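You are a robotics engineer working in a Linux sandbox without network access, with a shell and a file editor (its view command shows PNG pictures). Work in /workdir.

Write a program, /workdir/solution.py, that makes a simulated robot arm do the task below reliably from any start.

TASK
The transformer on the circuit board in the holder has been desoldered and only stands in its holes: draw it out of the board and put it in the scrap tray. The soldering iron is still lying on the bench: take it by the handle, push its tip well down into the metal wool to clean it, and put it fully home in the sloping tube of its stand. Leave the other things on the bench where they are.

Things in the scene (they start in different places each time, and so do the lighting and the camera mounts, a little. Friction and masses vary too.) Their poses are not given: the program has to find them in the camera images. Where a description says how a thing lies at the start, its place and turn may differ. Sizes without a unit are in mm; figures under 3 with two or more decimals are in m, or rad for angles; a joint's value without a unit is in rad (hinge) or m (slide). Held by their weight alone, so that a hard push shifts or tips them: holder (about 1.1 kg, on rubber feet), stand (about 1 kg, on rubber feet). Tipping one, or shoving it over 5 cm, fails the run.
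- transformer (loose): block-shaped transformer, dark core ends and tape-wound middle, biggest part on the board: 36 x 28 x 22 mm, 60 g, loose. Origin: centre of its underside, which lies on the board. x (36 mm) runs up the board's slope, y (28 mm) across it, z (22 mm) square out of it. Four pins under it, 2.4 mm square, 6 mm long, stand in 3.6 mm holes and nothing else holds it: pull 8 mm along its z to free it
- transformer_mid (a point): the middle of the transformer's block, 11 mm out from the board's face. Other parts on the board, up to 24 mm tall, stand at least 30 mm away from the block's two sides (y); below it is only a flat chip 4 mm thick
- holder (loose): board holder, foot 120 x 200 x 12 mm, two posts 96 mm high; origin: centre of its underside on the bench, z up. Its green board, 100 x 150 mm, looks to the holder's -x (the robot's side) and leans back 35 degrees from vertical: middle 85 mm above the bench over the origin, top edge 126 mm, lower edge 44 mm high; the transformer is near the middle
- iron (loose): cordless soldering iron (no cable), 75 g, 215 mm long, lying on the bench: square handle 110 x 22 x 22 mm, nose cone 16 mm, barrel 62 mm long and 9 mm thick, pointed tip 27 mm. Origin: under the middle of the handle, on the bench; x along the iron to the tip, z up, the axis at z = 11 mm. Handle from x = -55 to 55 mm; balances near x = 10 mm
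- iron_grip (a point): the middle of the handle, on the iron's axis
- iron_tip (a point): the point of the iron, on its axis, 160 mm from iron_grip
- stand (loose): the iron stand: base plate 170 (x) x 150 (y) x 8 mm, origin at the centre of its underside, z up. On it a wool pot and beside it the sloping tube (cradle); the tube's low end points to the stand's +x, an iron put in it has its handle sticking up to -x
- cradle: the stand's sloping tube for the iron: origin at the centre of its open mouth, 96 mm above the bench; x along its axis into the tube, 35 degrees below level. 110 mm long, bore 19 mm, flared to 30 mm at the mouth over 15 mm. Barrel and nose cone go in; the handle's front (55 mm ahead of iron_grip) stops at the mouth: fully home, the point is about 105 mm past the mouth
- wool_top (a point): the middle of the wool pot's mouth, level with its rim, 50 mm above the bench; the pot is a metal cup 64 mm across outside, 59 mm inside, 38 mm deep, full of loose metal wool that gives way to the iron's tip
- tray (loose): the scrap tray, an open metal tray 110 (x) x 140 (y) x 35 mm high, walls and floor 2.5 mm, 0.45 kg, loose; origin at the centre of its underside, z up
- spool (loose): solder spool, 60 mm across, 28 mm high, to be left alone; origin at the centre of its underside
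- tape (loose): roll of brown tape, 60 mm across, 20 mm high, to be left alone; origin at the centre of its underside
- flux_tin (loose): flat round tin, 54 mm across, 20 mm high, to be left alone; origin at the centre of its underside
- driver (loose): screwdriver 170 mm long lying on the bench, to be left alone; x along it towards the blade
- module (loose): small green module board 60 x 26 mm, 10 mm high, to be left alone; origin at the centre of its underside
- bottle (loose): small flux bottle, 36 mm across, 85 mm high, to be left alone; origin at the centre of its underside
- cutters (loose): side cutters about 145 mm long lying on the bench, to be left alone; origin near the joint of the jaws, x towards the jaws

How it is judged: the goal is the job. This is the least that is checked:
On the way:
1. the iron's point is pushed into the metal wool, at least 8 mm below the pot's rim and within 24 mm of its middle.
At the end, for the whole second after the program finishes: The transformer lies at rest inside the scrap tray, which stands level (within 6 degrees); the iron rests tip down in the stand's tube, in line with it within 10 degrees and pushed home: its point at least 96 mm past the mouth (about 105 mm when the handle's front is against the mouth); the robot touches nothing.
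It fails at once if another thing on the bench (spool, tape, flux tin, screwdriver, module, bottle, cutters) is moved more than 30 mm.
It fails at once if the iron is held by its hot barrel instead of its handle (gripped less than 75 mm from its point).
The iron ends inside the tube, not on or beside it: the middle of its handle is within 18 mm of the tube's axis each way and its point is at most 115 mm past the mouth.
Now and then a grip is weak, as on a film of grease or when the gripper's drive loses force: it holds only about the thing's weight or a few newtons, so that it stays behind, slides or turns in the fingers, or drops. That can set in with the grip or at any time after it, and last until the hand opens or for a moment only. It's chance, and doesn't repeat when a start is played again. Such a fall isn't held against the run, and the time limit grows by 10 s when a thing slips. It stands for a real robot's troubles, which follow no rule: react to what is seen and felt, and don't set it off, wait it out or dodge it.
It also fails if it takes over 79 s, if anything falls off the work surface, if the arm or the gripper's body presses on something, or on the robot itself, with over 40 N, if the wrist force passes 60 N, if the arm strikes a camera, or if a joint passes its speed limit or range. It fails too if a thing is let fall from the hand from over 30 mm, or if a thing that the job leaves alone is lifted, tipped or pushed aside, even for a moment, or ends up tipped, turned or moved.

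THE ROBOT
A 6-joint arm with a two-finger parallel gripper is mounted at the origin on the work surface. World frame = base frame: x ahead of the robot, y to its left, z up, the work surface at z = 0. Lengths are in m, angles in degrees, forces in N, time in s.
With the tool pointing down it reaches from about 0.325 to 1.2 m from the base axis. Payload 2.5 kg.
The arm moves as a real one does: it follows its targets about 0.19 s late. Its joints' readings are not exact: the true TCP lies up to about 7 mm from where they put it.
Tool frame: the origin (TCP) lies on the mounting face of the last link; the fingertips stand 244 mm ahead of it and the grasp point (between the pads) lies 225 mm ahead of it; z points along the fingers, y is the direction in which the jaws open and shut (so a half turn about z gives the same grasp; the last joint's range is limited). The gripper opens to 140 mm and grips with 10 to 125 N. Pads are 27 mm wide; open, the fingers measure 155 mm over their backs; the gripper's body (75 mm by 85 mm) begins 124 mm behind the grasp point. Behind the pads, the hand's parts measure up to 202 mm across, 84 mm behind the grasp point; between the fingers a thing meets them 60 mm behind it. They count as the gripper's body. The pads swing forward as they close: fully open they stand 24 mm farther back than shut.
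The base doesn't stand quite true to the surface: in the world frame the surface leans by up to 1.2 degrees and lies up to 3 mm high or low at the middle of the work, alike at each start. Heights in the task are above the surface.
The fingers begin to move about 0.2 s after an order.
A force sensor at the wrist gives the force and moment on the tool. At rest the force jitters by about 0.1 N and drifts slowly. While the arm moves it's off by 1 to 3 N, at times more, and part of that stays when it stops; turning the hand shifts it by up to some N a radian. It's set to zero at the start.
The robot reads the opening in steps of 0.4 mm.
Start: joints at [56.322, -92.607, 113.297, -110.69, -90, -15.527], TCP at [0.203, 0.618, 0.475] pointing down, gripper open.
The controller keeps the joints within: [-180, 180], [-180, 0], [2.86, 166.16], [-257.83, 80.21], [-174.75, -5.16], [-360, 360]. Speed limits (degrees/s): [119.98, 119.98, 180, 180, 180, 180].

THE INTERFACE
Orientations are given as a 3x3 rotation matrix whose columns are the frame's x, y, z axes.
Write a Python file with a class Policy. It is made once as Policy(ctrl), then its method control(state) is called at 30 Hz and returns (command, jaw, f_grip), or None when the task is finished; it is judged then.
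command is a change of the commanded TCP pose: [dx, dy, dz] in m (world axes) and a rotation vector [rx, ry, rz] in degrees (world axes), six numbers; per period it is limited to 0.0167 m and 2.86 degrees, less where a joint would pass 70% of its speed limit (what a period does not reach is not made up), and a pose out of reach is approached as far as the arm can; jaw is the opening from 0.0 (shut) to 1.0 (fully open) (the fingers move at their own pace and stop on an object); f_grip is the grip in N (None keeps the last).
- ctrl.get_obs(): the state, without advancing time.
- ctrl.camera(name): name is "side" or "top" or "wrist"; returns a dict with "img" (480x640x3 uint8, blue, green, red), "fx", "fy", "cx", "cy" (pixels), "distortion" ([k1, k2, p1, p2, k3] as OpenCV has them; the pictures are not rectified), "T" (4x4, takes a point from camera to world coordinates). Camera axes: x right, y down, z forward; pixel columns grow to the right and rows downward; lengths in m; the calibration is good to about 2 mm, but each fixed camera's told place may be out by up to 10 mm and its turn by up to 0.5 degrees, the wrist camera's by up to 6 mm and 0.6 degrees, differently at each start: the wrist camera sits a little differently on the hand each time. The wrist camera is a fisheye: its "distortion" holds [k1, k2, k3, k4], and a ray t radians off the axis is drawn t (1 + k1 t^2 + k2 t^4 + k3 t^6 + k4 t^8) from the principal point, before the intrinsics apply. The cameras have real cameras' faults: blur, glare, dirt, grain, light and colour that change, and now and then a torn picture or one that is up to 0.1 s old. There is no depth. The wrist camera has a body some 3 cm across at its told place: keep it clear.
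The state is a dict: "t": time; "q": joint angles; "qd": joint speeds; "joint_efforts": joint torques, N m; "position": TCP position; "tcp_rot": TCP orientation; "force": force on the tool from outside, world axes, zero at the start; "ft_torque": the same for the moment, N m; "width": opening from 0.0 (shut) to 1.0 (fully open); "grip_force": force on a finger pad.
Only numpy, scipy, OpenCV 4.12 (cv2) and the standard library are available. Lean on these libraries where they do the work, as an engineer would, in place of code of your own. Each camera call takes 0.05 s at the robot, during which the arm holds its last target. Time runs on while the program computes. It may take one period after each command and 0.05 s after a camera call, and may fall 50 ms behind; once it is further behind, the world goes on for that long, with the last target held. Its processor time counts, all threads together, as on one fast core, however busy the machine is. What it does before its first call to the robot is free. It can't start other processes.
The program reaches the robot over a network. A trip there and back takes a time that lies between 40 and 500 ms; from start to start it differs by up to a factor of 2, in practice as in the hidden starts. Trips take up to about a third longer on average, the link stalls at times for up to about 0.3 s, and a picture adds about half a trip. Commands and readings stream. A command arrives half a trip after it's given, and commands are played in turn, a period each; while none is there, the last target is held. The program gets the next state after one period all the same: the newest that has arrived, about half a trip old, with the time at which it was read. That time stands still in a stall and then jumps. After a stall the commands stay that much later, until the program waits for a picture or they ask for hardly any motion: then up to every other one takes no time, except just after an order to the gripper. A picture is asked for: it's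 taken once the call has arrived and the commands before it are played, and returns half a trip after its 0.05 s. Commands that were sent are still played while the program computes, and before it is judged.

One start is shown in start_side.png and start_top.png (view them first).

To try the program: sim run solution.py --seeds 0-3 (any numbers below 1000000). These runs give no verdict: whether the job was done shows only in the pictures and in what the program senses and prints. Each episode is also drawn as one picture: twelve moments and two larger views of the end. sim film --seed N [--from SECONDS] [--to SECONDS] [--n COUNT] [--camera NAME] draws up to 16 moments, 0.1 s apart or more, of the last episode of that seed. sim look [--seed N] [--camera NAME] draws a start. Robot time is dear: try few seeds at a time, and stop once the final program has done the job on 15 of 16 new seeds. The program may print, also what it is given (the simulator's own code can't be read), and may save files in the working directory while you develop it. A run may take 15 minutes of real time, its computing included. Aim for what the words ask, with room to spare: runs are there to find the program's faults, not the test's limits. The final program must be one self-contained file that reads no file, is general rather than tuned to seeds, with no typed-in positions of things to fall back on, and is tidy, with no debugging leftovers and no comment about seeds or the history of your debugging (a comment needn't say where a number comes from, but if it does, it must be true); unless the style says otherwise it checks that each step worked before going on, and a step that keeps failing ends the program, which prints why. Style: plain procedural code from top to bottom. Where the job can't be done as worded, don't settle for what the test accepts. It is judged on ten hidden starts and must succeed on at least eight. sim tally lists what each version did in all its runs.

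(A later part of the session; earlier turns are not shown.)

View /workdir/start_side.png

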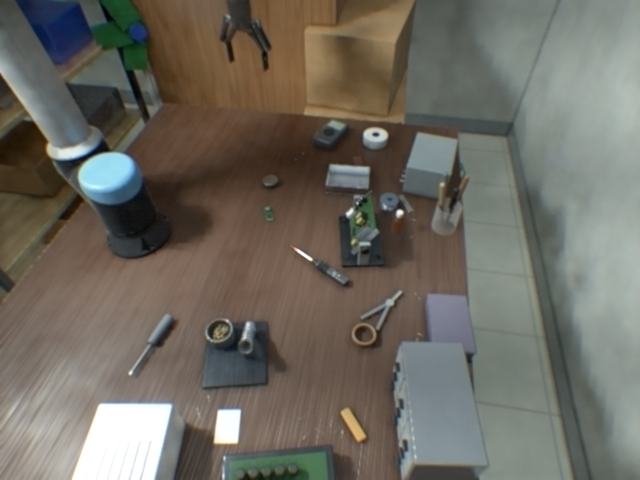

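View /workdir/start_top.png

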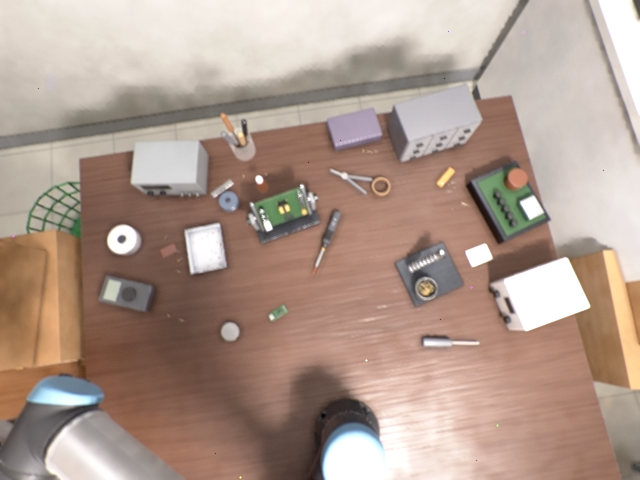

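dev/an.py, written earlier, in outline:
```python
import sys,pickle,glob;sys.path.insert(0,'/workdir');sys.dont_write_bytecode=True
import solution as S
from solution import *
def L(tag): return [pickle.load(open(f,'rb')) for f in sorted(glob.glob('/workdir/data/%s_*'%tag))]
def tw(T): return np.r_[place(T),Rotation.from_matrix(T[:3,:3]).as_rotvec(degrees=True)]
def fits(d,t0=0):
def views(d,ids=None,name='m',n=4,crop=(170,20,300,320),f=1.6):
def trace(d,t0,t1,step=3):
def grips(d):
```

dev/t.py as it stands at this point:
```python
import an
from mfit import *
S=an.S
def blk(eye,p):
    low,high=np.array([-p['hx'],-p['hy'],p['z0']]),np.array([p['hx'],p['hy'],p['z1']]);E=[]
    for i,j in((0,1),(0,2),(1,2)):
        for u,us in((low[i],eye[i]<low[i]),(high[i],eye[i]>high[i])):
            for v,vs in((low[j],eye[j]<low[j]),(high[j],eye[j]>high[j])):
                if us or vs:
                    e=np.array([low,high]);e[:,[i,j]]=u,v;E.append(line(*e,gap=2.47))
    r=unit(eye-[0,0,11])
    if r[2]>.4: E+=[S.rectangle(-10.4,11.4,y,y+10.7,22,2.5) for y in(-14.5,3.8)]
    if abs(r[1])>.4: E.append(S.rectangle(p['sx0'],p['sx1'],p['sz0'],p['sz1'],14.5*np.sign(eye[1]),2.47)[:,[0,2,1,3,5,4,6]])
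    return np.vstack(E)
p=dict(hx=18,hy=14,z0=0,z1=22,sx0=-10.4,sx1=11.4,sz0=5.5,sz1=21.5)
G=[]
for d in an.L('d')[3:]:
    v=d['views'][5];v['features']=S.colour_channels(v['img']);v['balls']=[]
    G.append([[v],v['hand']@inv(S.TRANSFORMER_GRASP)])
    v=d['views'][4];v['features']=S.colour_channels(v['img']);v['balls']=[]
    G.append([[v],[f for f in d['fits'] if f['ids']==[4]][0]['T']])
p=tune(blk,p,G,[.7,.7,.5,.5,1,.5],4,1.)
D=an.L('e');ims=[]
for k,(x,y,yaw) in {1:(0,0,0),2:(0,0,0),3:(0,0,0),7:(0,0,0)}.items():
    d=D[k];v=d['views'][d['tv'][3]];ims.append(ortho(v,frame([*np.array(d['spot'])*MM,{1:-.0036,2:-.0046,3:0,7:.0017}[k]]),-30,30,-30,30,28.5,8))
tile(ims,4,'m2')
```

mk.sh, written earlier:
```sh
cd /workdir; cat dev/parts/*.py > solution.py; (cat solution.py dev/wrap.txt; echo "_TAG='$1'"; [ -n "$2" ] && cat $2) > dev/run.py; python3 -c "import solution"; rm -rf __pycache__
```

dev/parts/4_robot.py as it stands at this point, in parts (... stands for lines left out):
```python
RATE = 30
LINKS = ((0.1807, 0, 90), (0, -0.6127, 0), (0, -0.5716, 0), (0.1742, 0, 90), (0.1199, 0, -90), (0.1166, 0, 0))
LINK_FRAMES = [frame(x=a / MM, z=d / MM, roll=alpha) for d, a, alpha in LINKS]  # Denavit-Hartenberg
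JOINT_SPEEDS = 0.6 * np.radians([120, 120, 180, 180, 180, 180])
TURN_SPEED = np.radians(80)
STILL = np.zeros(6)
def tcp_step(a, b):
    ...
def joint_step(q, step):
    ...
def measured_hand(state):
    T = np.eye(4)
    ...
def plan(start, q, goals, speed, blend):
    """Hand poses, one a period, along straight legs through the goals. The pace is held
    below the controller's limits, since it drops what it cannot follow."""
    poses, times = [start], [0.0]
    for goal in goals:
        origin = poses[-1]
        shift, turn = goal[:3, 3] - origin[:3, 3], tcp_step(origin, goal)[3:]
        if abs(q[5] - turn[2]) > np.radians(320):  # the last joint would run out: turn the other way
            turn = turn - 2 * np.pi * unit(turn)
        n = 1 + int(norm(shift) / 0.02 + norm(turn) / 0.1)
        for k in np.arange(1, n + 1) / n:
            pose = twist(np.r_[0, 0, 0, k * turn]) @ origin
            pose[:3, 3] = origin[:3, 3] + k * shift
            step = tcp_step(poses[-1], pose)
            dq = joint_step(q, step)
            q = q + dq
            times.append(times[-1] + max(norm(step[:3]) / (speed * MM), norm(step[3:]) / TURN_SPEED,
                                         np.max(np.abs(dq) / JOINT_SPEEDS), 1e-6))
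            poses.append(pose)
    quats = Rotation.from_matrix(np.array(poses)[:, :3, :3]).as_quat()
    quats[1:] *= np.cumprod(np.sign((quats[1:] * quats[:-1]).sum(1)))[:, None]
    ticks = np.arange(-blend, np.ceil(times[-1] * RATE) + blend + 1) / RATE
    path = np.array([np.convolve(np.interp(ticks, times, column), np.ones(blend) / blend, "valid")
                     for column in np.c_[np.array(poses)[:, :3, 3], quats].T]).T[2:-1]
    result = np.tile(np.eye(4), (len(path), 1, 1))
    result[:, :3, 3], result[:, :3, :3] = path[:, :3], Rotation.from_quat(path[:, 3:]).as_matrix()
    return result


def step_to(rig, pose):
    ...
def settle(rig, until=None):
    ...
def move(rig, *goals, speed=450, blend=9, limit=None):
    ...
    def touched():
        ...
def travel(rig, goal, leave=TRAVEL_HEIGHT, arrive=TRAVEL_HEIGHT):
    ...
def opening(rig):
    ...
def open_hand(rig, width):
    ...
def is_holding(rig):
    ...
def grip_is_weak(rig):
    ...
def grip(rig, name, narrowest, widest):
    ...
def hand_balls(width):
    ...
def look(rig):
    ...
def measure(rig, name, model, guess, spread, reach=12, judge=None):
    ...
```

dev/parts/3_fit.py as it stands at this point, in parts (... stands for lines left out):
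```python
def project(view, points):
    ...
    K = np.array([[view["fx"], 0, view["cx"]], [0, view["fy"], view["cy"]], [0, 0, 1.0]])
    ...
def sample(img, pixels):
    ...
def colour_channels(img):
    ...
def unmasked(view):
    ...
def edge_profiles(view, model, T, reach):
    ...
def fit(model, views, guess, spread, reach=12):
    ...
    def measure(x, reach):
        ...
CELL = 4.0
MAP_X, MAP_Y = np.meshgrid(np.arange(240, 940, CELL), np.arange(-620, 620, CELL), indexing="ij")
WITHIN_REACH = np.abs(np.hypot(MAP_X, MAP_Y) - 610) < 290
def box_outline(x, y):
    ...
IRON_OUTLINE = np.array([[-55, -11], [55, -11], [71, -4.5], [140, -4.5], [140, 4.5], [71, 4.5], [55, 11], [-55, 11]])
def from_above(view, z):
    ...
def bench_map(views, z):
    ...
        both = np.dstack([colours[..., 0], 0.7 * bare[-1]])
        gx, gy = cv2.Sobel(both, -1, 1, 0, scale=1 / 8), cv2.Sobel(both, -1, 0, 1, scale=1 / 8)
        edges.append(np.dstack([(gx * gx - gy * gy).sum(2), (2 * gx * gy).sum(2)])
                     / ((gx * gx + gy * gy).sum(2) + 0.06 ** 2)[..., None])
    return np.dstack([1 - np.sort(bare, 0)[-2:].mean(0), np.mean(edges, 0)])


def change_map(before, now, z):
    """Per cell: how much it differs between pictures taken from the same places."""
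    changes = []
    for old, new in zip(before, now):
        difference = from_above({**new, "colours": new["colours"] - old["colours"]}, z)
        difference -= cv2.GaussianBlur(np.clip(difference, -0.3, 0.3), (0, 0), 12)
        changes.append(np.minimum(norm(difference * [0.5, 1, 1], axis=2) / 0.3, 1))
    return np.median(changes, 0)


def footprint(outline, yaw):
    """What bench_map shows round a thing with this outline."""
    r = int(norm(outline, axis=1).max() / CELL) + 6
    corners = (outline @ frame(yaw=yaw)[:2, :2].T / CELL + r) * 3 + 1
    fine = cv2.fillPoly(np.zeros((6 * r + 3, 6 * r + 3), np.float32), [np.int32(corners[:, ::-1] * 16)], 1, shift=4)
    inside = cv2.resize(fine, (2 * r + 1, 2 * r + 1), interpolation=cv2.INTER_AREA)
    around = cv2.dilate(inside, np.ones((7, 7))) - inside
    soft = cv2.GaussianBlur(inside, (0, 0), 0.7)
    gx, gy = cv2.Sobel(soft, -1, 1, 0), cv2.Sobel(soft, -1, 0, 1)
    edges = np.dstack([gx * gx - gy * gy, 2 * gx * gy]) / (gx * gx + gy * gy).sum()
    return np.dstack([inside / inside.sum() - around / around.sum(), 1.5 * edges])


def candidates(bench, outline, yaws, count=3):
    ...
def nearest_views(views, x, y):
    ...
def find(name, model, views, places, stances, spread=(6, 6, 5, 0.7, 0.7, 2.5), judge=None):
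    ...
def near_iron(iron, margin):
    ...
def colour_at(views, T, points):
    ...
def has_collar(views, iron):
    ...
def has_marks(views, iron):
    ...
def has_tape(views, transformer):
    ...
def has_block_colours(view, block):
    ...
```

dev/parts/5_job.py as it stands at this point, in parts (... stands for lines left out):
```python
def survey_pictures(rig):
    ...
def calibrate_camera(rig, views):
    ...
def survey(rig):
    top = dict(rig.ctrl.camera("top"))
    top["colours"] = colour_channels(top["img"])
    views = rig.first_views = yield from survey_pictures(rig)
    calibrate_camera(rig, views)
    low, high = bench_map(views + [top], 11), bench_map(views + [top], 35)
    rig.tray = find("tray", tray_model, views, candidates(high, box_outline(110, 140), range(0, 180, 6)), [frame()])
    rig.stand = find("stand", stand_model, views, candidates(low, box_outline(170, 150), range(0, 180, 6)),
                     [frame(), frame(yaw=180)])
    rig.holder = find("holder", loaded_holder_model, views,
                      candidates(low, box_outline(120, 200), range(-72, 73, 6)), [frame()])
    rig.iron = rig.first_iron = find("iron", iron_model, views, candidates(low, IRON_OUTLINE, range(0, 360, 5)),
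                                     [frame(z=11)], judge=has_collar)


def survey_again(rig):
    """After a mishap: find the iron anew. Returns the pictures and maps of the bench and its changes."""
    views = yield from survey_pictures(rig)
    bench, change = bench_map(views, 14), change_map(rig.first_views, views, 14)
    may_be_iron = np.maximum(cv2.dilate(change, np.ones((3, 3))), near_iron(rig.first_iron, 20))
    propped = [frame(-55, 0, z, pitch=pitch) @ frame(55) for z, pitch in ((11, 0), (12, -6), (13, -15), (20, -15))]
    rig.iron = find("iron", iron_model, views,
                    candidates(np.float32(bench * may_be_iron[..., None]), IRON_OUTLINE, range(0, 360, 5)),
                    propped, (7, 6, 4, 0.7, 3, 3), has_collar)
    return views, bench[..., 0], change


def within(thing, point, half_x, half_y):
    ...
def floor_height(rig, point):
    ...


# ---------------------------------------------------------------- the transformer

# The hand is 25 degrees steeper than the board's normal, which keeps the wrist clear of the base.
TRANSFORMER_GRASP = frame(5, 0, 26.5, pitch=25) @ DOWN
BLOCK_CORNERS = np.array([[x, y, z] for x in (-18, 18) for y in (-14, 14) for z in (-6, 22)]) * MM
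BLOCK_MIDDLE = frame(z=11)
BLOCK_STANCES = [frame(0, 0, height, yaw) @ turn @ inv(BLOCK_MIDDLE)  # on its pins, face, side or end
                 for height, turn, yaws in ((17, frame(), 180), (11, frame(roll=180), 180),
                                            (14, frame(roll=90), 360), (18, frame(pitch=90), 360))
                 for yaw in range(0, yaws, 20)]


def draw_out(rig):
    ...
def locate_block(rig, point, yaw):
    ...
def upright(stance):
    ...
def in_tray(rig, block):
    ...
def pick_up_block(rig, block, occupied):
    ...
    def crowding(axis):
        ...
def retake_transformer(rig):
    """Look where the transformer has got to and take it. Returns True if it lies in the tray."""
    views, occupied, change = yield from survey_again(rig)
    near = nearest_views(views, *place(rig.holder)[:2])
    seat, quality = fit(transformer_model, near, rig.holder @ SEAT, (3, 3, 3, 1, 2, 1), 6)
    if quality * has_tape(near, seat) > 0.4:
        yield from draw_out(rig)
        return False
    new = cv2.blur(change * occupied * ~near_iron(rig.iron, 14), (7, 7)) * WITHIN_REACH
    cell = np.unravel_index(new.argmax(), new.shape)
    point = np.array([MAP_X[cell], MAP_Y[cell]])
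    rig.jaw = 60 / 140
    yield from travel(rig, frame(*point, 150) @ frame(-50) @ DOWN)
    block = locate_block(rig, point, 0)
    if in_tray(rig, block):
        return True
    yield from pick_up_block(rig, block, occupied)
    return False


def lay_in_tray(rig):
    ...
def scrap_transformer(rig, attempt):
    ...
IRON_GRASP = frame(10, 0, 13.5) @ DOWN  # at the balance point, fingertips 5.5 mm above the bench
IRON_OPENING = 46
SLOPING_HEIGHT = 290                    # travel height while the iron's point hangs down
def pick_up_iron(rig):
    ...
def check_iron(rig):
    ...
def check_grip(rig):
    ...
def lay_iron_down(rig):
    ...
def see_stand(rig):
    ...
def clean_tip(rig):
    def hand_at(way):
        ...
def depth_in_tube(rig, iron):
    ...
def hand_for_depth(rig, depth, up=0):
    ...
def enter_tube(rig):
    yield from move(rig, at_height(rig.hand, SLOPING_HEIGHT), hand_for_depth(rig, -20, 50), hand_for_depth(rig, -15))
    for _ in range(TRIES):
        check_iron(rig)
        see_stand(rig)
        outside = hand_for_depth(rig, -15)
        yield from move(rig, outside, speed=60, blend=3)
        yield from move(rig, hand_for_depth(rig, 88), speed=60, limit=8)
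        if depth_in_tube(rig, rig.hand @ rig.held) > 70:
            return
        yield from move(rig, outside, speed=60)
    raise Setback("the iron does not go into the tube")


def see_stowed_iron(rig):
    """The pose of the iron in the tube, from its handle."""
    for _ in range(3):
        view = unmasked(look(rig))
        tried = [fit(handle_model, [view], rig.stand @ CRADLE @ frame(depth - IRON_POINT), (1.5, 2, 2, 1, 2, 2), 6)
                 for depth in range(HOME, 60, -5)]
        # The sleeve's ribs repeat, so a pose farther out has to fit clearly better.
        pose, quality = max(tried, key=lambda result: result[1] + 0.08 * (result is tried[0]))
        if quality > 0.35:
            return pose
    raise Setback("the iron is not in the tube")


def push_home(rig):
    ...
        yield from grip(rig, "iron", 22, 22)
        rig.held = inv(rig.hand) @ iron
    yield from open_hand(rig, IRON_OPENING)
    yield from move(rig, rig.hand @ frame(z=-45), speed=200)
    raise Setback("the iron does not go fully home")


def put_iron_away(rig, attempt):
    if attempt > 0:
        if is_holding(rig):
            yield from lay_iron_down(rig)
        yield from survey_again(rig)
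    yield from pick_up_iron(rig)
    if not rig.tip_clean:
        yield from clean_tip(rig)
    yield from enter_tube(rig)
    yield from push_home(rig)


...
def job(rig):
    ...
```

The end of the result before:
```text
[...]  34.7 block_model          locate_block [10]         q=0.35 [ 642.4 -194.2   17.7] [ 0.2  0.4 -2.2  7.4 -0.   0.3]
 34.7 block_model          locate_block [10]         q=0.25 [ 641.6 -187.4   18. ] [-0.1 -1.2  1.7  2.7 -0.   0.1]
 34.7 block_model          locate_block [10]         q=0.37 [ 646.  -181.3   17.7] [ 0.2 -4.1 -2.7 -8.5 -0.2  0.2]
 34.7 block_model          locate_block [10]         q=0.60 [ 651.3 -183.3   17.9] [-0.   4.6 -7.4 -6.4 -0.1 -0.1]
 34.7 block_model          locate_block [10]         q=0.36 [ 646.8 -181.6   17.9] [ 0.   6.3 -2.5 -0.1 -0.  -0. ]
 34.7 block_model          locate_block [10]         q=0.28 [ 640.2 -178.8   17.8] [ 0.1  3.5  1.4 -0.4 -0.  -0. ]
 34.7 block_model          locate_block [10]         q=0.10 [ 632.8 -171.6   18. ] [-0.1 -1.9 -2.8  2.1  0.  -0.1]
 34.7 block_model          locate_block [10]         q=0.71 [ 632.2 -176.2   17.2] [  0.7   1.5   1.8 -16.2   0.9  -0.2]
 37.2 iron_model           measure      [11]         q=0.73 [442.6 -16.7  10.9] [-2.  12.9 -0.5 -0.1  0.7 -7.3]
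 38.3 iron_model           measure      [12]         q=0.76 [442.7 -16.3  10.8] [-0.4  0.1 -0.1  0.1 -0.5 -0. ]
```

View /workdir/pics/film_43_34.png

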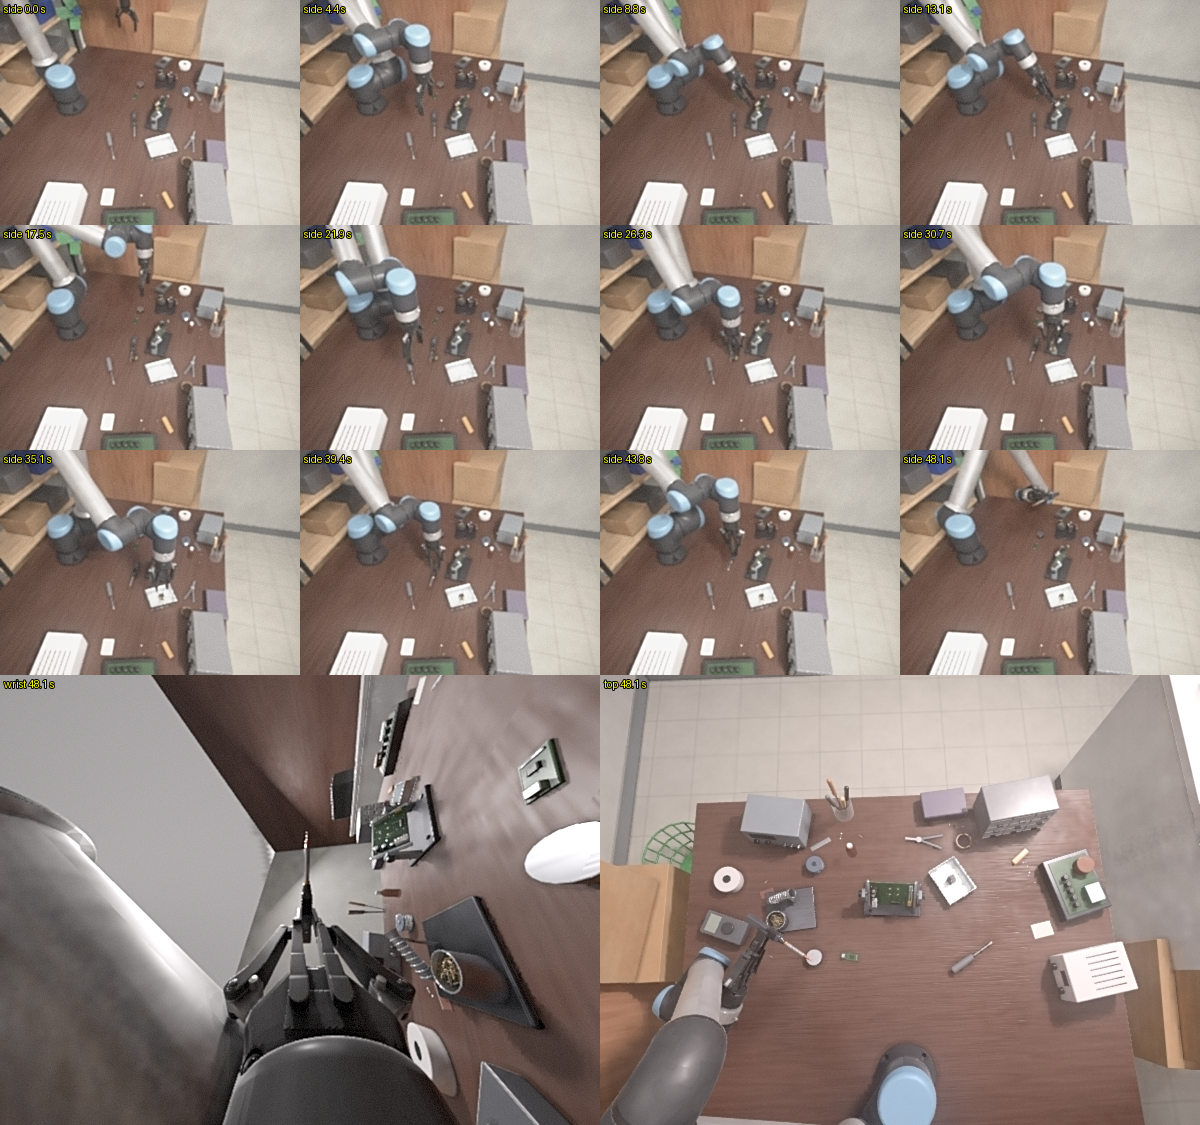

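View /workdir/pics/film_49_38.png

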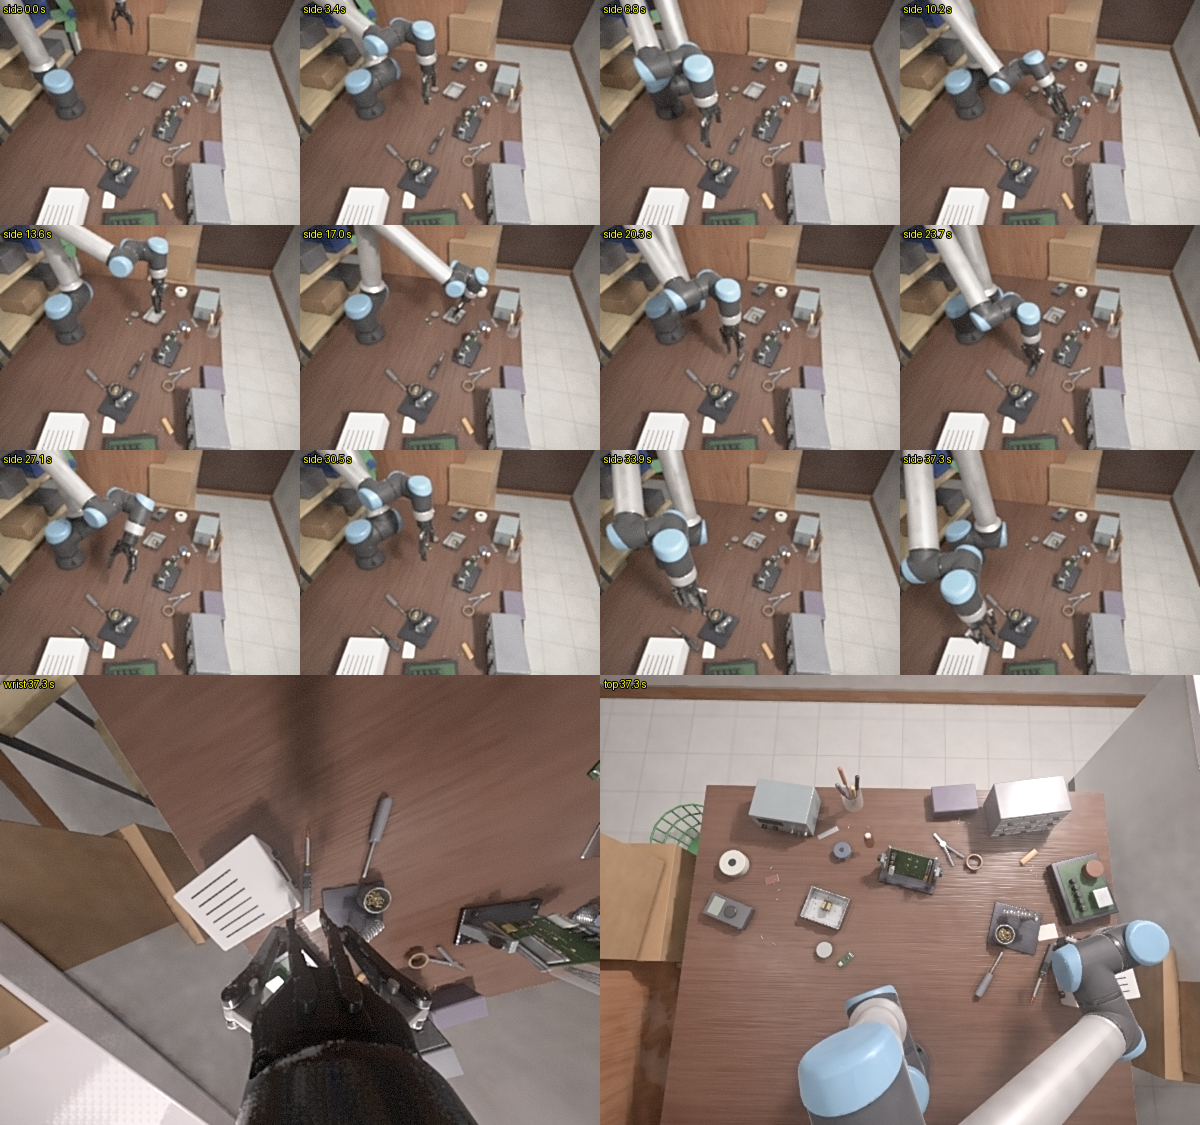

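```bash
cd /workdir/dev; python3 -c "
from an import *
D=L('g');ims=[]
for k,i in((0,21),(1,15),(5,15),(2,20),(4,23),(4,25),(4,28)):
  d=D[k];print(k,i,[(round(f['q'],2),round(place(inv(d['rig']['stand']@CRADLE)@f['T']@frame(160))[0])) for f in d['fits'] if f['ids']==[i]])
  views(dict(d,fits=[]),[i],'_',1,(280,70,100,260),2.8);ims.append(cv2.imread('../pics/_.png'))
cv2.imwrite('../pics/m.png',np.hstack(ims))
trace(D[4],58,61,4);trace(D[4],63.5,66,4)
trace(D[2],23.4,24.5,2)
"; cd ..;  sim film --seed 41 --from 36 --to 46 --n 12 --camera wrist
```

View /workdir/pics/m.png

View /workdir/pics/film_49_41.png

```text
0 21 [(np.float64(0.34), 103), (np.float64(0.35), 102), (np.float64(0.37), 100), (np.float64(0.32), 87), (np.float64(0.32), 85), (np.float64(0.22), 78), (np.float64(0.25), 75), (np.float64(0.22), 71), (np.float64(0.26), 64)]
1 15 [(np.float64(0.35), 105), (np.float64(0.37), 102), (np.float64(0.46), 95), (np.float64(0.29), 88), (np.float64(0.34), 84), (np.float64(0.32), 79), (np.float64(0.32), 77), (np.float64(0.3), 70), (np.float64(0.31), 63)]
5 15 [(np.float64(0.53), 105), (np.float64(0.6), 98), (np.float64(0.65), 93), (np.float64(0.61), 92), (np.float64(0.49), 84), (np.float64(0.53), 78), (np.float64(0.53), 76), (np.float64(0.47), 69), (np.float64(0.46), 66)]
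2 20 [(np.float64(0.45), 105), (np.float64(0.39), 104), (np.float64(0.36), 95), (np.float64(0.37), 93), (np.float64(0.44), 87), (np.float64(0.43), 79), (np.float64(0.39), 77), (np.float64(0.28), 67), (np.float64(0.34), 63)]
4 23 [(np.float64(0.37), 104), (np.float64(0.37), 103), (np.float64(0.49), 94), (np.float64(0.37), 92), (np.float64(0.36), 86), (np.float64(0.38), 77), (np.float64(0.32), 72), (np.float64(0.35), 68), (np.float64(0.34), 62)]
4 25 [(np.float64(0.29), 105), (np.float64(0.23), 103), (np.float64(0.35), 94), (np.float64(0.37), 88), (np.float64(0.31), 85), (np.float64(0.25), 79), (np.float64(0.3), 73), (np.float64(0.28), 71), (np.float64(0.25), 63)]
4 28 [(np.float64(0.41), 106), (np.float64(0.37), 101), (np.float64(0.29), 97), (np.float64(0.37), 88), (np.float64(0.34), 85), (np.float64(0.3), 78), (np.float64(0.32), 75), (np.float64(0.27), 68), (np.float64(0.31), 64)]
58.00 [-0.5  0.8 -0.6] w 22.2 g 20.0 [505.2 235.6 154.1] [  3.3  15.7 -11.3]
58.13 [-0.   0.1 -0.4] w 22.2 g 20.0 [506.5 241.9 149.5] [ 2.3 10.7 -7.8]
58.27 [-0.6  0.1 -0.7] w 22.2 g 20.0 [507.6 247.5 145.4] [ 1.2  5.2 -3.7]
58.39 [-0.3 -0.2 -1. ] w 22.2 g 20.0 [508.3 250.7 143. ] [ 0.5  2.  -1.3]
58.53 [-0.2 -0.  -0.7] w 22.2 g 20.0 [508.6 252.2 142. ] [ 0.2  0.8 -0.5]
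58.67 [ 0.1 -0.1 -0.8] w 22.2 g 20.0 [508.7 252.6 141.8] [ 0.5  2.2 -1.6]
58.80 [-0.4 -0.1 -0.8] w 22.2 g 20.0 [508.8 252.8 141.7] [ 0.9  4.2 -3. ]
58.93 [-0.2 -0.2 -1.2] w 22.2 g 20.0 [509.  253.7 141. ] [ 1.2  5.4 -3.9]
59.05 [-0.3  0.2 -0.8] w 22.2 g 20.0 [509.3 255.2 140. ] [ 1.3  6.  -4.4]
59.20 [-0.2 -0.4 -0.5] w 22.2 g 20.0 [509.7 257.4 138.3] [ 1.2  5.4 -3.9]
59.33 [ 0.2  0.1 -0.9] w 22.2 g 20.0 [510.2 259.5 136.8] [ 0.8  3.6 -2.5]
59.47 [-0.1 -0.  -0.8] w 22.2 g 20.0 [510.6 261.5 135.4] [ 0.4  1.6 -1.1]
59.59 [-0.  -0.  -0.8] w 22.2 g 20.0 [510.8 262.6 134.6] [ 0.2  0.7 -0.4]
59.73 [ 0.2 -0.1 -0.8] w 22.2 g 20.0 [510.9 262.9 134.3] [ 0.2  0.7 -0.5]
59.86 [ 0.2 -0.2 -0.9] w 22.2 g 20.0 [510.9 263.1 134.2] [ 0.3  1.  -0.7]
59.99 [ 0.  -0.3 -0.8] w 22.2 g 20.0 [511.  263.4 134. ] [ 0.3  1.2 -0.8]
60.12 [ 0.2 -0.1 -0.8] w 22.2 g 20.0 [511.1 263.7 133.7] [ 0.3  1.2 -0.8]
60.27 [ 0.2 -0.  -0.8] w 22.2 g 20.0 [511.2 264.2 133.4] [ 0.3  1.2 -0.8]
60.38 [-0.1 -1.1  0. ] w 22.2 g 20.1 [511.3 264.5 133.2] [ 0.3  1.3 -0.9]
60.52 [-0.6 -3.4  1.9] w 22.2 g 20.1 [511.4 264.8 132.9] [ 0.  -0.   0.1]
60.67 [-1.3 -5.7  4.4] w 22.2 g 20.2 [511.5 265.1 132.7] [-0.1 -0.3  0.3]
60.79 [-1.1 -4.9  3.5] w 22.2 g 20.2 [511.5 265.1 132.7] [-0.2 -0.3  0.3]
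60.92 [-0.6 -3.2  1.8] w 22.2 g 20.1 [511.4 264.8 132.9] [-0.  -0.   0.1]
63.50 [ 0.1 -0.7 -0.2] w 46.1 g 0.0 [513.3 272.9 154.4] [ -3.2 -14.6 -13.5]
63.62 [ 0.5 -0.5 -0. ] w 46.1 g 0.0 [512.1 267.7 149.6] [ -2.5 -11.3 -10.4]
63.76 [-0.1  0.2  0.4] w 46.1 g 0.0 [511.  262.5 144.8] [-1.3 -6.2 -5.7]
63.88 [ 0.4 -0.2 -0.5] w 46.1 g 0.0 [510.2 258.9 141.4] [-0.5 -2.6 -2.3]
64.04 [ 0.4 -0.3 -0.5] w 46.1 g 0.0 [509.7 256.9 139.6] [-0.1 -0.5 -0.5]
64.17 [ 0.1  0.2 -0.2] w 46.1 g 0.0 [509.6 256.5 139.2] [ 0.  -0.1 -0.1]
64.29 [-0.1  0.1 -0.3] w 46.1 g 0.0 [509.6 256.4 139.1] [ 0.  -0.1 -0. ]
64.43 [-0.1  0.1 -0.3] w 40.1 g 0.0 [509.6 256.4 139.1] [ 0. -0.  0.]
64.57 [0.  0.1 0.3] w 20.6 g 22.2 [509.7 256.4 139.1] [-0.  0. -0.]
64.71 [0.1 0.2 0.3] w 20.6 g 22.2 [509.7 256.4 139.1] [ 0.1  0.4 -0.3]
64.83 [0.1 0.3 0.2] w 20.6 g 22.2 [509.7 256.4 139.1] [ 0.3  1.6 -1.2]
64.97 [-0.2 -0.3  0.9] w 20.6 g 22.2 [509.7 256.5 139. ] [ 0.6  2.7 -2.1]
65.11 [-1.9 -5.8  7.9] w 20.6 g 22.5 [509.9 256.9 138.8] [-0.   0.2 -0.1]
65.23 [ -3.9 -11.3  15.9] w 20.6 g 23.0 [510.3 257.5 138.4] [-0.4 -0.7  0.5]
65.38 [-2.8 -7.9 14.4] w 20.6 g 23.0 [510.6 257.8 138.3] [-0.7 -1.   0.5]
65.50 [-0.4 -0.7  4. ] w 20.6 g 22.5 [510.3 257.3 138.8] [-0.4 -0.5  0.1]
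65.63 [0.2 1.  1.8] w 20.6 g 22.3 [510.1 257.1 138.9] [-0.2 -0.2 -0.1]
65.77 [0.3 1.  1.4] w 20.6 g 22.3 [510. 257. 139.] [-0.2 -0.1 -0.1]
65.89 [0.3 1.1 1.4] w 20.6 g 22.3 [510.  256.9 139. ] [-0.2 -0.1 -0.1]
65.98 [-0.  -0.1  0.2] w 38.9 g 0.0 [509.9 256.8 138.9] [-0.  -0.  -0.1]
23.42 [-0.1  1.1 -0.1] w 46.1 g 0.0 [492.6  21.4  25.1] [ 0. -0. -0.]
23.49 [-0.2  1.1 -0.2] w 32.2 g 0.0 [492.6  21.4  25.1] [ 0.  0. -0.]
23.56 [-0.4  1.1 -0.7] w 21.0 g 20.3 [492.9  21.3  25.2] [-0.2  0.1 -0.2]
23.62 [0.1 1.  1.5] w 21.0 g 20.5 [492.8  21.3  25.2] [-0.2  0.1 -0.1]
23.68 [0.  1.1 1.7] w 21.0 g 20.5 [492.8  21.3  25.2] [-0.2  0.1  1.5]
23.76 [0.2 1.2 1.4] w 21.0 g 20.5 [492.8  21.3  25.2] [-0.2  0.1  5.4]
23.82 [ 0.2  1.1 -0.3] w 21.8 g 6.3 [492.8  21.3  25.1] [-0.1  0.1 11. ]
23.88 [-0.1  1.3 -0.6] w 21.8 g 2.4 [492.7  21.4  25.1] [-0.1  0.  16.6]
23.95 [ 0.1  1.2 -0.8] w 21.8 g 2.2 [492.6  21.4  25.6] [ 0.1 -0.  21.1]
24.02 [-0.4  1.7 -1.4] w 21.8 g 2.1 [492.5  21.4  27.3] [ 0.2 -0.  22.2]
24.08 [-0.7  1.2 -1.4] w 21.8 g 1.9 [492.5  21.4  30.5] [ 0.1 -0.  19.6]
24.16 [-0.6  1.2 -1.4] w 21.8 g 1.6 [492.6  21.4  35.3] [ 0.1 -0.  14.7]
24.22 [-1.   1.7  0.1] w 21.4 g 0.0 [492.7  21.4  39.5] [-0.   0.  10.6]
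24.29 [-0.7  1.3  0.5] w 0.4 g 0.0 [492.8  21.3  44.1] [-0.1  0.   5.9]
24.35 [-0.2  0.8  0.6] w 0.0 g 0.0 [492.8  21.3  46.6] [-0.2  0.   3.4]
24.42 [-0.3  0.8  0.1] w 0.0 g 0.0 [492.8  21.3  48.3] [-0.2  0.   1.7]
24.49 [-0.4  0.8 -0.2] w 0.0 g 0.0 [492.7  21.3  49.2] [-0.1  0.   2.5]
picture: /workdir/pics/part_3_41.png
```

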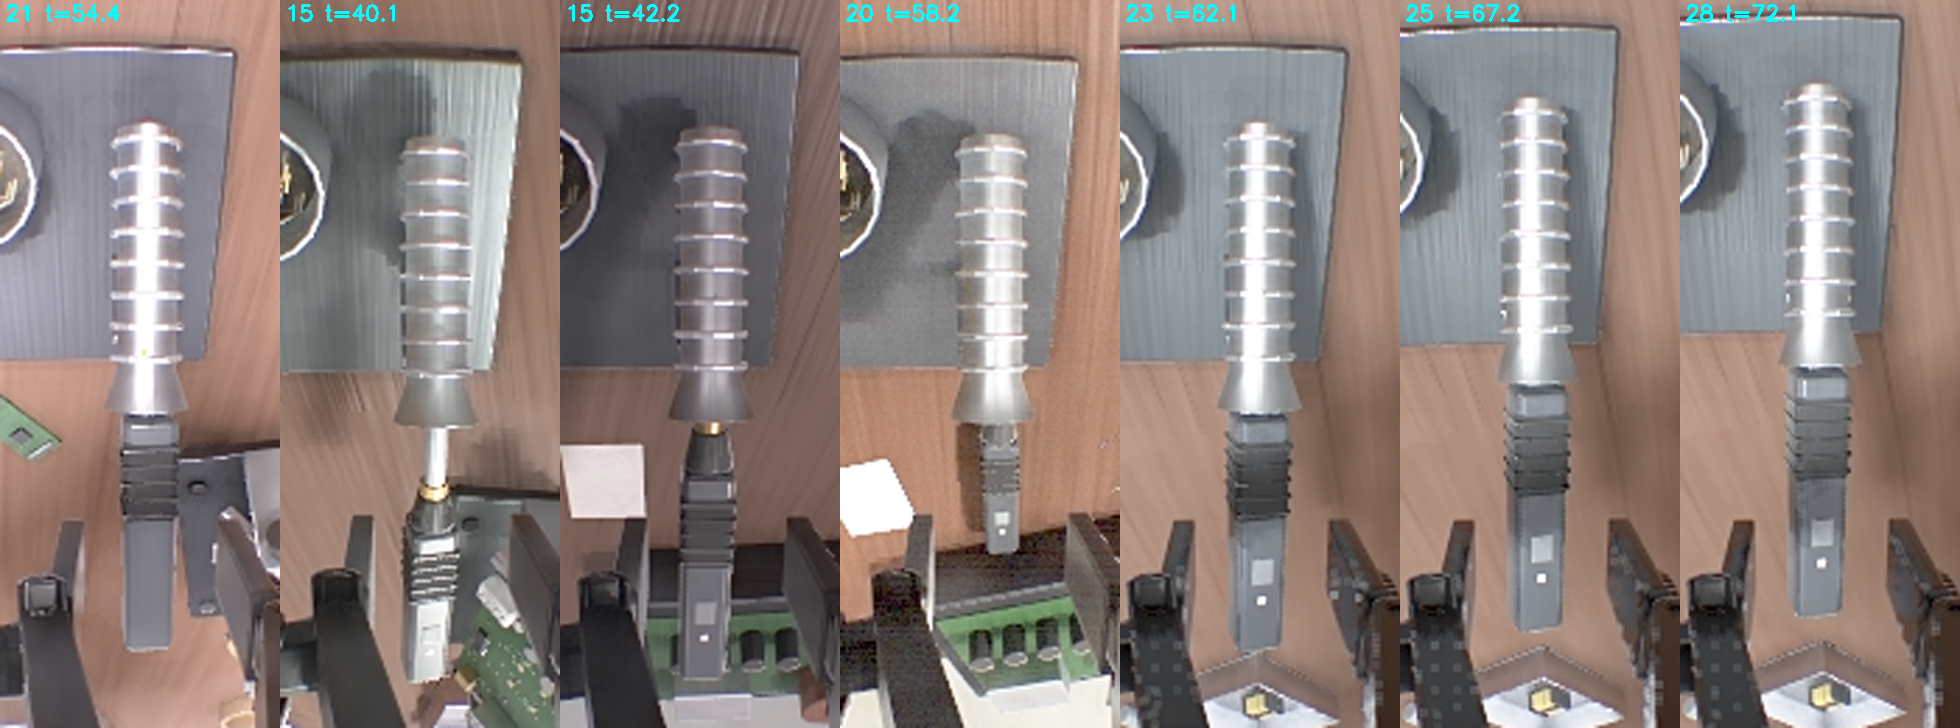

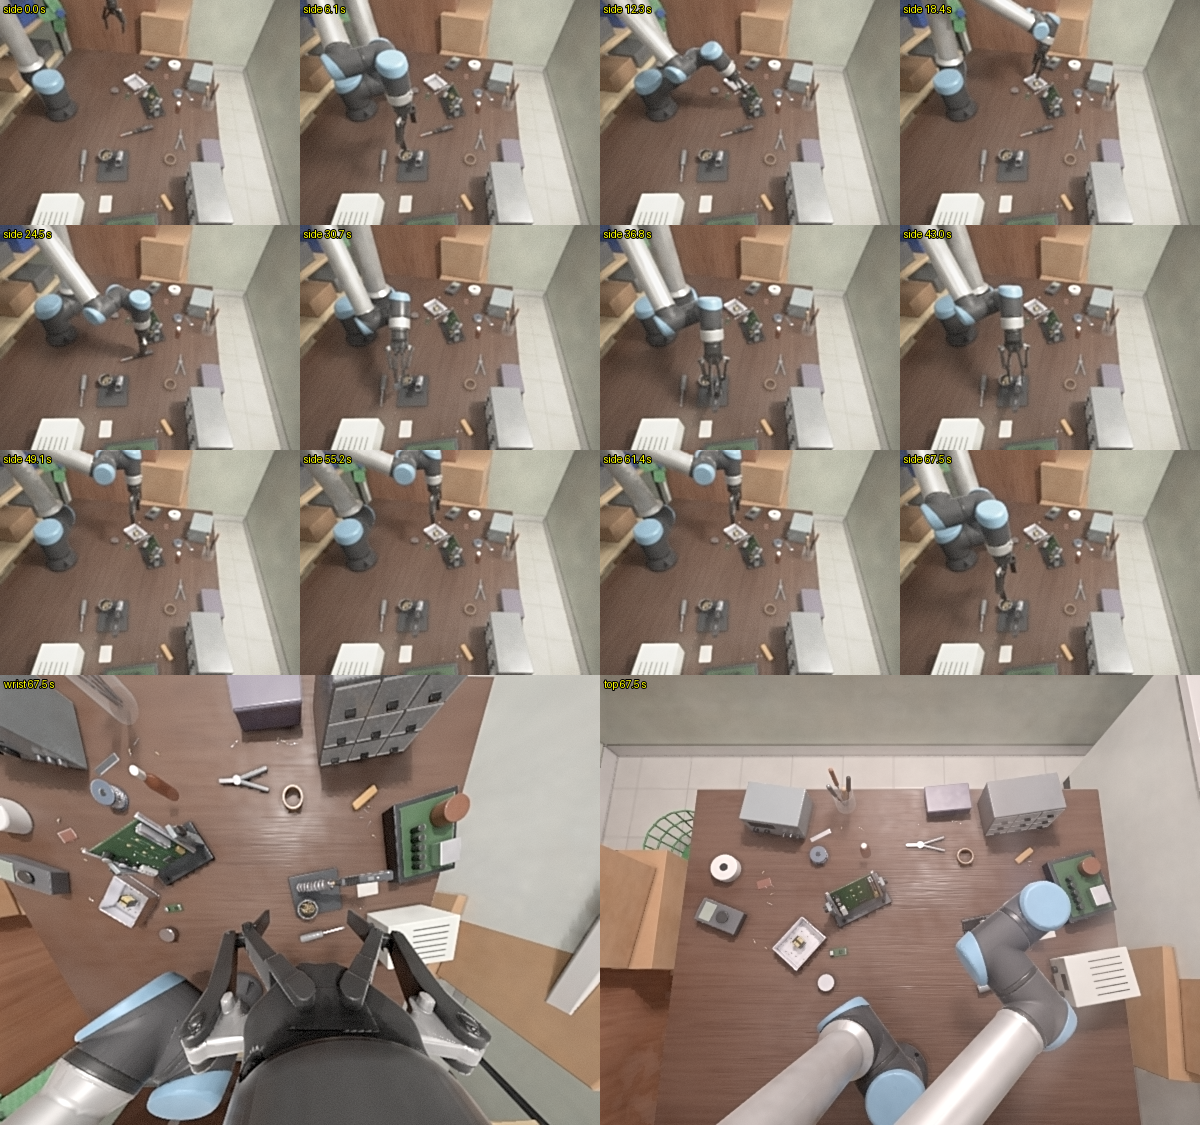

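```bash
cd /workdir/dev; python3 - <<'E'
p='parts/4_robot.py';s=open(p).read()
a=s.index('def plan(');b=s.index('            step = tcp_step(poses[-1], pose)')
s=s[:a]+'''def hand_angles(T):
    """Yaw, pitch and roll in degrees, counted from pointing down."""
    return Rotation.from_matrix((T @ inv(DOWN))[:3, :3]).as_euler("ZYX", degrees=True)


def plan(start, q, goals, speed, blend):
    """Hand poses, one a period, along straight legs through the goals, smoothed over blend
    periods. The pace is held below the controller's limits, since it drops what it cannot follow."""
    poses, times = [start], [0.0]
    for goal in goals:
        origin, angles = place(poses[-1]), hand_angles(poses[-1])
        shift, turn = place(goal) - origin, (hand_angles(goal) - angles + 180) % 360 - 180
        if abs(turn[0]) > 20 and abs(np.degrees(q[5]) - turn[0]) > 280:  # the last joint would run short
            turn[0] -= 360 * np.sign(turn[0])
        n = 1 + int(norm(shift) / 20 + norm(turn) / 6)
        for k in np.arange(1, n + 1) / n:
            pose = frame(*(origin + k * shift), *(angles + k * turn)) @ DOWN
'''+s[b:]
open(p,'w').write(s)

p='parts/3_fit.py';s=open(p).read()
a=s.index('def change_map');b=s.index('def footprint')
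s=s[:a]+'''def change_maps(before, now, z, ignored):
    """Per cell: how much it differs between pictures taken from the same places, and how much
    of the tape's yellow has appeared near it. What lies round the ignored point is left out."""
    changes, yellows = [], []
    for old, new in zip(before, now):
        counted = cv2.circle(np.ones(new["img"].shape[:2], np.float32), np.int32(project(new, ignored[None])[0]),
                             int(new["fx"] * 32 * MM / norm(ignored - new["T"][:3, 3])), 0, -1)
        counted = from_above({**new, "colours": counted}, z)
        colours = from_above(new, z)
        difference = colours - from_above(old, z)
        difference -= cv2.GaussianBlur(np.clip(difference, -0.3, 0.3), (0, 0), 12)
        changes.append(counted * np.minimum(norm(difference * [0.5, 1, 1], axis=2) / 0.3, 1))
        yellow = changes[-1] * np.clip((colours[..., 2] - np.abs(colours[..., 1] - 0.2)) / 0.25, 0, 1)
        yellows.append(cv2.dilate(cv2.blur(yellow, (3, 3)), np.ones((7, 7))))
    return np.median(changes, 0), np.max(yellows, 0)


'''+s[b:]
open(p,'w').write(s)

p='parts/5_job.py';s=open(p).read()
s=s.replace('''Returns the pictures and maps of the bench and its changes."""''','''Returns the pictures, a map of what is occupied
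    and a map of where a loose transformer may lie."""''')
s=s.replace('''    bench, change = bench_map(views, 14), change_map(rig.first_views, views, 14)
''','''    bench = bench_map(views, 14)
    change, yellow = change_maps(rig.first_views, views, 14, (rig.holder @ SEAT @ BLOCK_MIDDLE)[:3, 3])
''')
s=s.replace('''    return views, bench[..., 0], change
''','''    change *= np.where(near_iron(rig.first_iron, 16), np.maximum(bench[..., 0], yellow), 1) * ~near_iron(rig.iron, 12)
    return views, bench[..., 0], cv2.blur(change, (7, 7)) * (0.5 + yellow) * WITHIN_REACH
''')
s=s.replace("views, occupied, change = yield","views, occupied, likely = yield")
s=s.replace('''    new = cv2.blur(change * occupied * ~near_iron(rig.iron, 14), (7, 7)) * WITHIN_REACH
    cell = np.unravel_index(new.argmax(), new.shape)
    point = np.array([MAP_X[cell], MAP_Y[cell]])
''','''    cell = np.unravel_index(likely.argmax(), likely.shape)
    point = np.array([MAP_X[cell], MAP_Y[cell]])
    if likely[cell] < 0.25 or within(rig.holder @ frame(20), point, 55, 105):
        raise Setback("the transformer is not to be seen where the fingers can reach it")
''')
s=s.replace('''BLOCK_MIDDLE = frame(z=11)
''','')
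a=s.index('def see_stowed_iron');b=s.index('def put_iron_away')
s=s[:a]+'''def see_iron_in_tube(rig, felt_home):
    """Draw back and measure the iron from either side. Short of home it hangs askew in the bore."""
    above, views = rig.hand @ frame(z=-50), []
    yield from move(rig, above, speed=200)
    rig.jaw = 0.75
    for y in (-40, 40):
        yield from move(rig, above @ frame(-20, y), speed=250)
        views.append(look(rig))
    rig.stand, _ = fit(stand_model, views, rig.stand, (3, 3, 2, 0.3, 0.3, 1))
    cradle = rig.stand @ CRADLE
    tube = np.array([[*(cradle @ frame(x))[:3, 3], 14 * MM] for x in range(12, 115, 8)])
    views = [{**view, "balls": tube} for view in views]
    home, quality = fit(iron_model, views, cradle @ frame(HOME - 55) @ frame(55 - IRON_POINT), (1.5, 2, 2, 8, 2, 2), 6)
    if felt_home and quality > 0.35:
        return home
    tried = [(home, quality + 0.05)]
    for depth in range(HOME - 6, 30, -5):
        sag = min(np.degrees(np.arctan2(13, depth - 15)), 0.6 * (HOME - depth))
        guess = cradle @ frame(depth, 0, 7, pitch=-sag) @ frame(-IRON_POINT)
        tried.append(fit(iron_model, views, guess, (2, 3, 5, 8, 3, 3), 10))
    iron, quality = max(tried, key=lambda result: result[1])
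    if quality < 0.4:
        raise Setback("the iron is not in the tube")
    return iron


def push_home(rig):
    for attempt in range(TRIES):
        felt_home = False
        if is_holding(rig):
            touched = ((yield from move(rig, hand_for_depth(rig, HOME - 4), speed=20, blend=5, limit=4))
                       or (yield from move(rig, hand_for_depth(rig, HOME + 6), speed=4, blend=2, limit=3)))
            felt_home = touched and is_holding(rig) and depth_in_tube(rig, rig.hand @ rig.held) > HOME - 4
        yield from open_hand(rig, IRON_OPENING)
        iron = yield from see_iron_in_tube(rig, felt_home)
        depth = depth_in_tube(rig, iron)
        if depth > HOME - 5:
            return
        if attempt < TRIES - 1:
            print(f"Setback: the iron is {HOME - depth:.0f} mm short of home")
            rig.jaw = IRON_OPENING / 140
            yield from move(rig, iron @ frame(z=45) @ IRON_GRASP, speed=200)
            yield from move(rig, iron @ frame(z=-2) @ IRON_GRASP, speed=50, limit=6)
            yield from grip(rig, "iron", 22, 22)
            rig.held = inv(rig.hand) @ iron
            yield from move(rig, hand_for_depth(rig, depth), speed=30, blend=5, limit=8)
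    raise Setback("the iron does not go fully home")


'''+s[b:]
s=s.replace("cradle @ frame(HOME - 55) @ frame(55 - IRON_POINT)","cradle @ frame(HOME - IRON_POINT)")
s=s.replace('''        if depth_in_tube(rig, rig.hand @ rig.held) > 70:''','''        if depth_in_tube(rig, rig.hand @ rig.held) > 70 or not is_holding(rig):''')
open(p,'w').write(s)
p='parts/1_head.py';s=open(p).read()
s=s.replace('CRADLE =',"BLOCK_MIDDLE = frame(z=11)                  # in the transformer's frame\nCRADLE =");open(p,'w').write(s)
E
sh mk.sh h; cat > t.py <<'E'
from an import *
def drive(g):
    try:
        while 1: next(g)
    except StopIteration as e: return e.value
def ret(x):
    return x;yield
ims=[]
for d in L('e')+L('f'):
    for v in d['views'][:9]: v['colours']=colour_channels(v['img'])
    rig=SimpleNamespace(**d['rig']);rig.first_views=d['views'][:3];rig.first_iron=[f for f in d['fits'] if f['model']=='iron_model'][0]['T']
    S.survey_pictures=lambda r:ret(d['views'][5:8])
    views,occ,new=drive(S.survey_again(rig))
    ims.append(cv2.resize(np.uint8(np.clip(new*170,0,255))[::-1,::-1],None,fx=1.2,fy=1.2))
    c=np.unravel_index(new.argmax(),new.shape);pt=np.array([MAP_X[c],MAP_Y[c]]);m=new.max();new[np.hypot(MAP_X-pt[0],MAP_Y-pt[1])<40]=0
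    print(pt,d.get('spot'),round(m,2),round(new.max(),2),place(inv(rig.holder)@frame(*pt)))
ims+=[ims[0]*0]
cv2.imwrite('../pics/m.png',np.vstack([np.hstack(ims[i:i+5]) for i in(0,5,10)]))
E
python3 t.py
```

View /workdir/pics/m.png

```text
[584. -32.] (np.float64(580.0), np.float64(-32.0)) 1.33 0.23 [-121.1   -8.5    5.4]
[ 560. -344.] (np.float64(560.0), np.float64(-344.0)) 1.49 0.29 [ -77.5 -458.2    8. ]
[ 644. -424.] (np.float64(644.0), np.float64(-424.0)) 1.49 0.43 [ 123.7 -397.     5.8]
[560.  36.] (np.float64(560.0), np.float64(36.0)) 1.5 0.22 [-144.8   68.1    4. ]
[ 620. -352.] (np.float64(620.0), np.float64(-336.0)) 0.54 0.18 [ -38.4 -341.3    6.8]
[536. -44.] (np.float64(492.0), np.float64(-72.0)) 0.79 0.27 [-106.5   18.5    3.9]
[644. 140.] (np.float64(644.0), np.float64(140.0)) 1.15 0.1 [-43.3 281.2  -2.2]
[532. 208.] (np.float64(532.0), np.float64(208.0)) 1.43 0.13 [-186.4   54.4    4. ]
[504. 312.] None 1.47 1.16 [-62.  265.1   1.4]
[496.  48.] None 1.46 0.22 [-196.6   13.9    1.6]
[564.  96.] None 1.48 0.45 [-95.5   9.7   1.7]
[404. -68.] None 1.5 1.16 [-226.9  -92.1    5. ]
[ 472. -120.] None 0.56 0.55 [ -92.9 -153.5    5.3]
[364.  68.] None 1.21 0.74 [-166.3   96.5   -0.5]
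```

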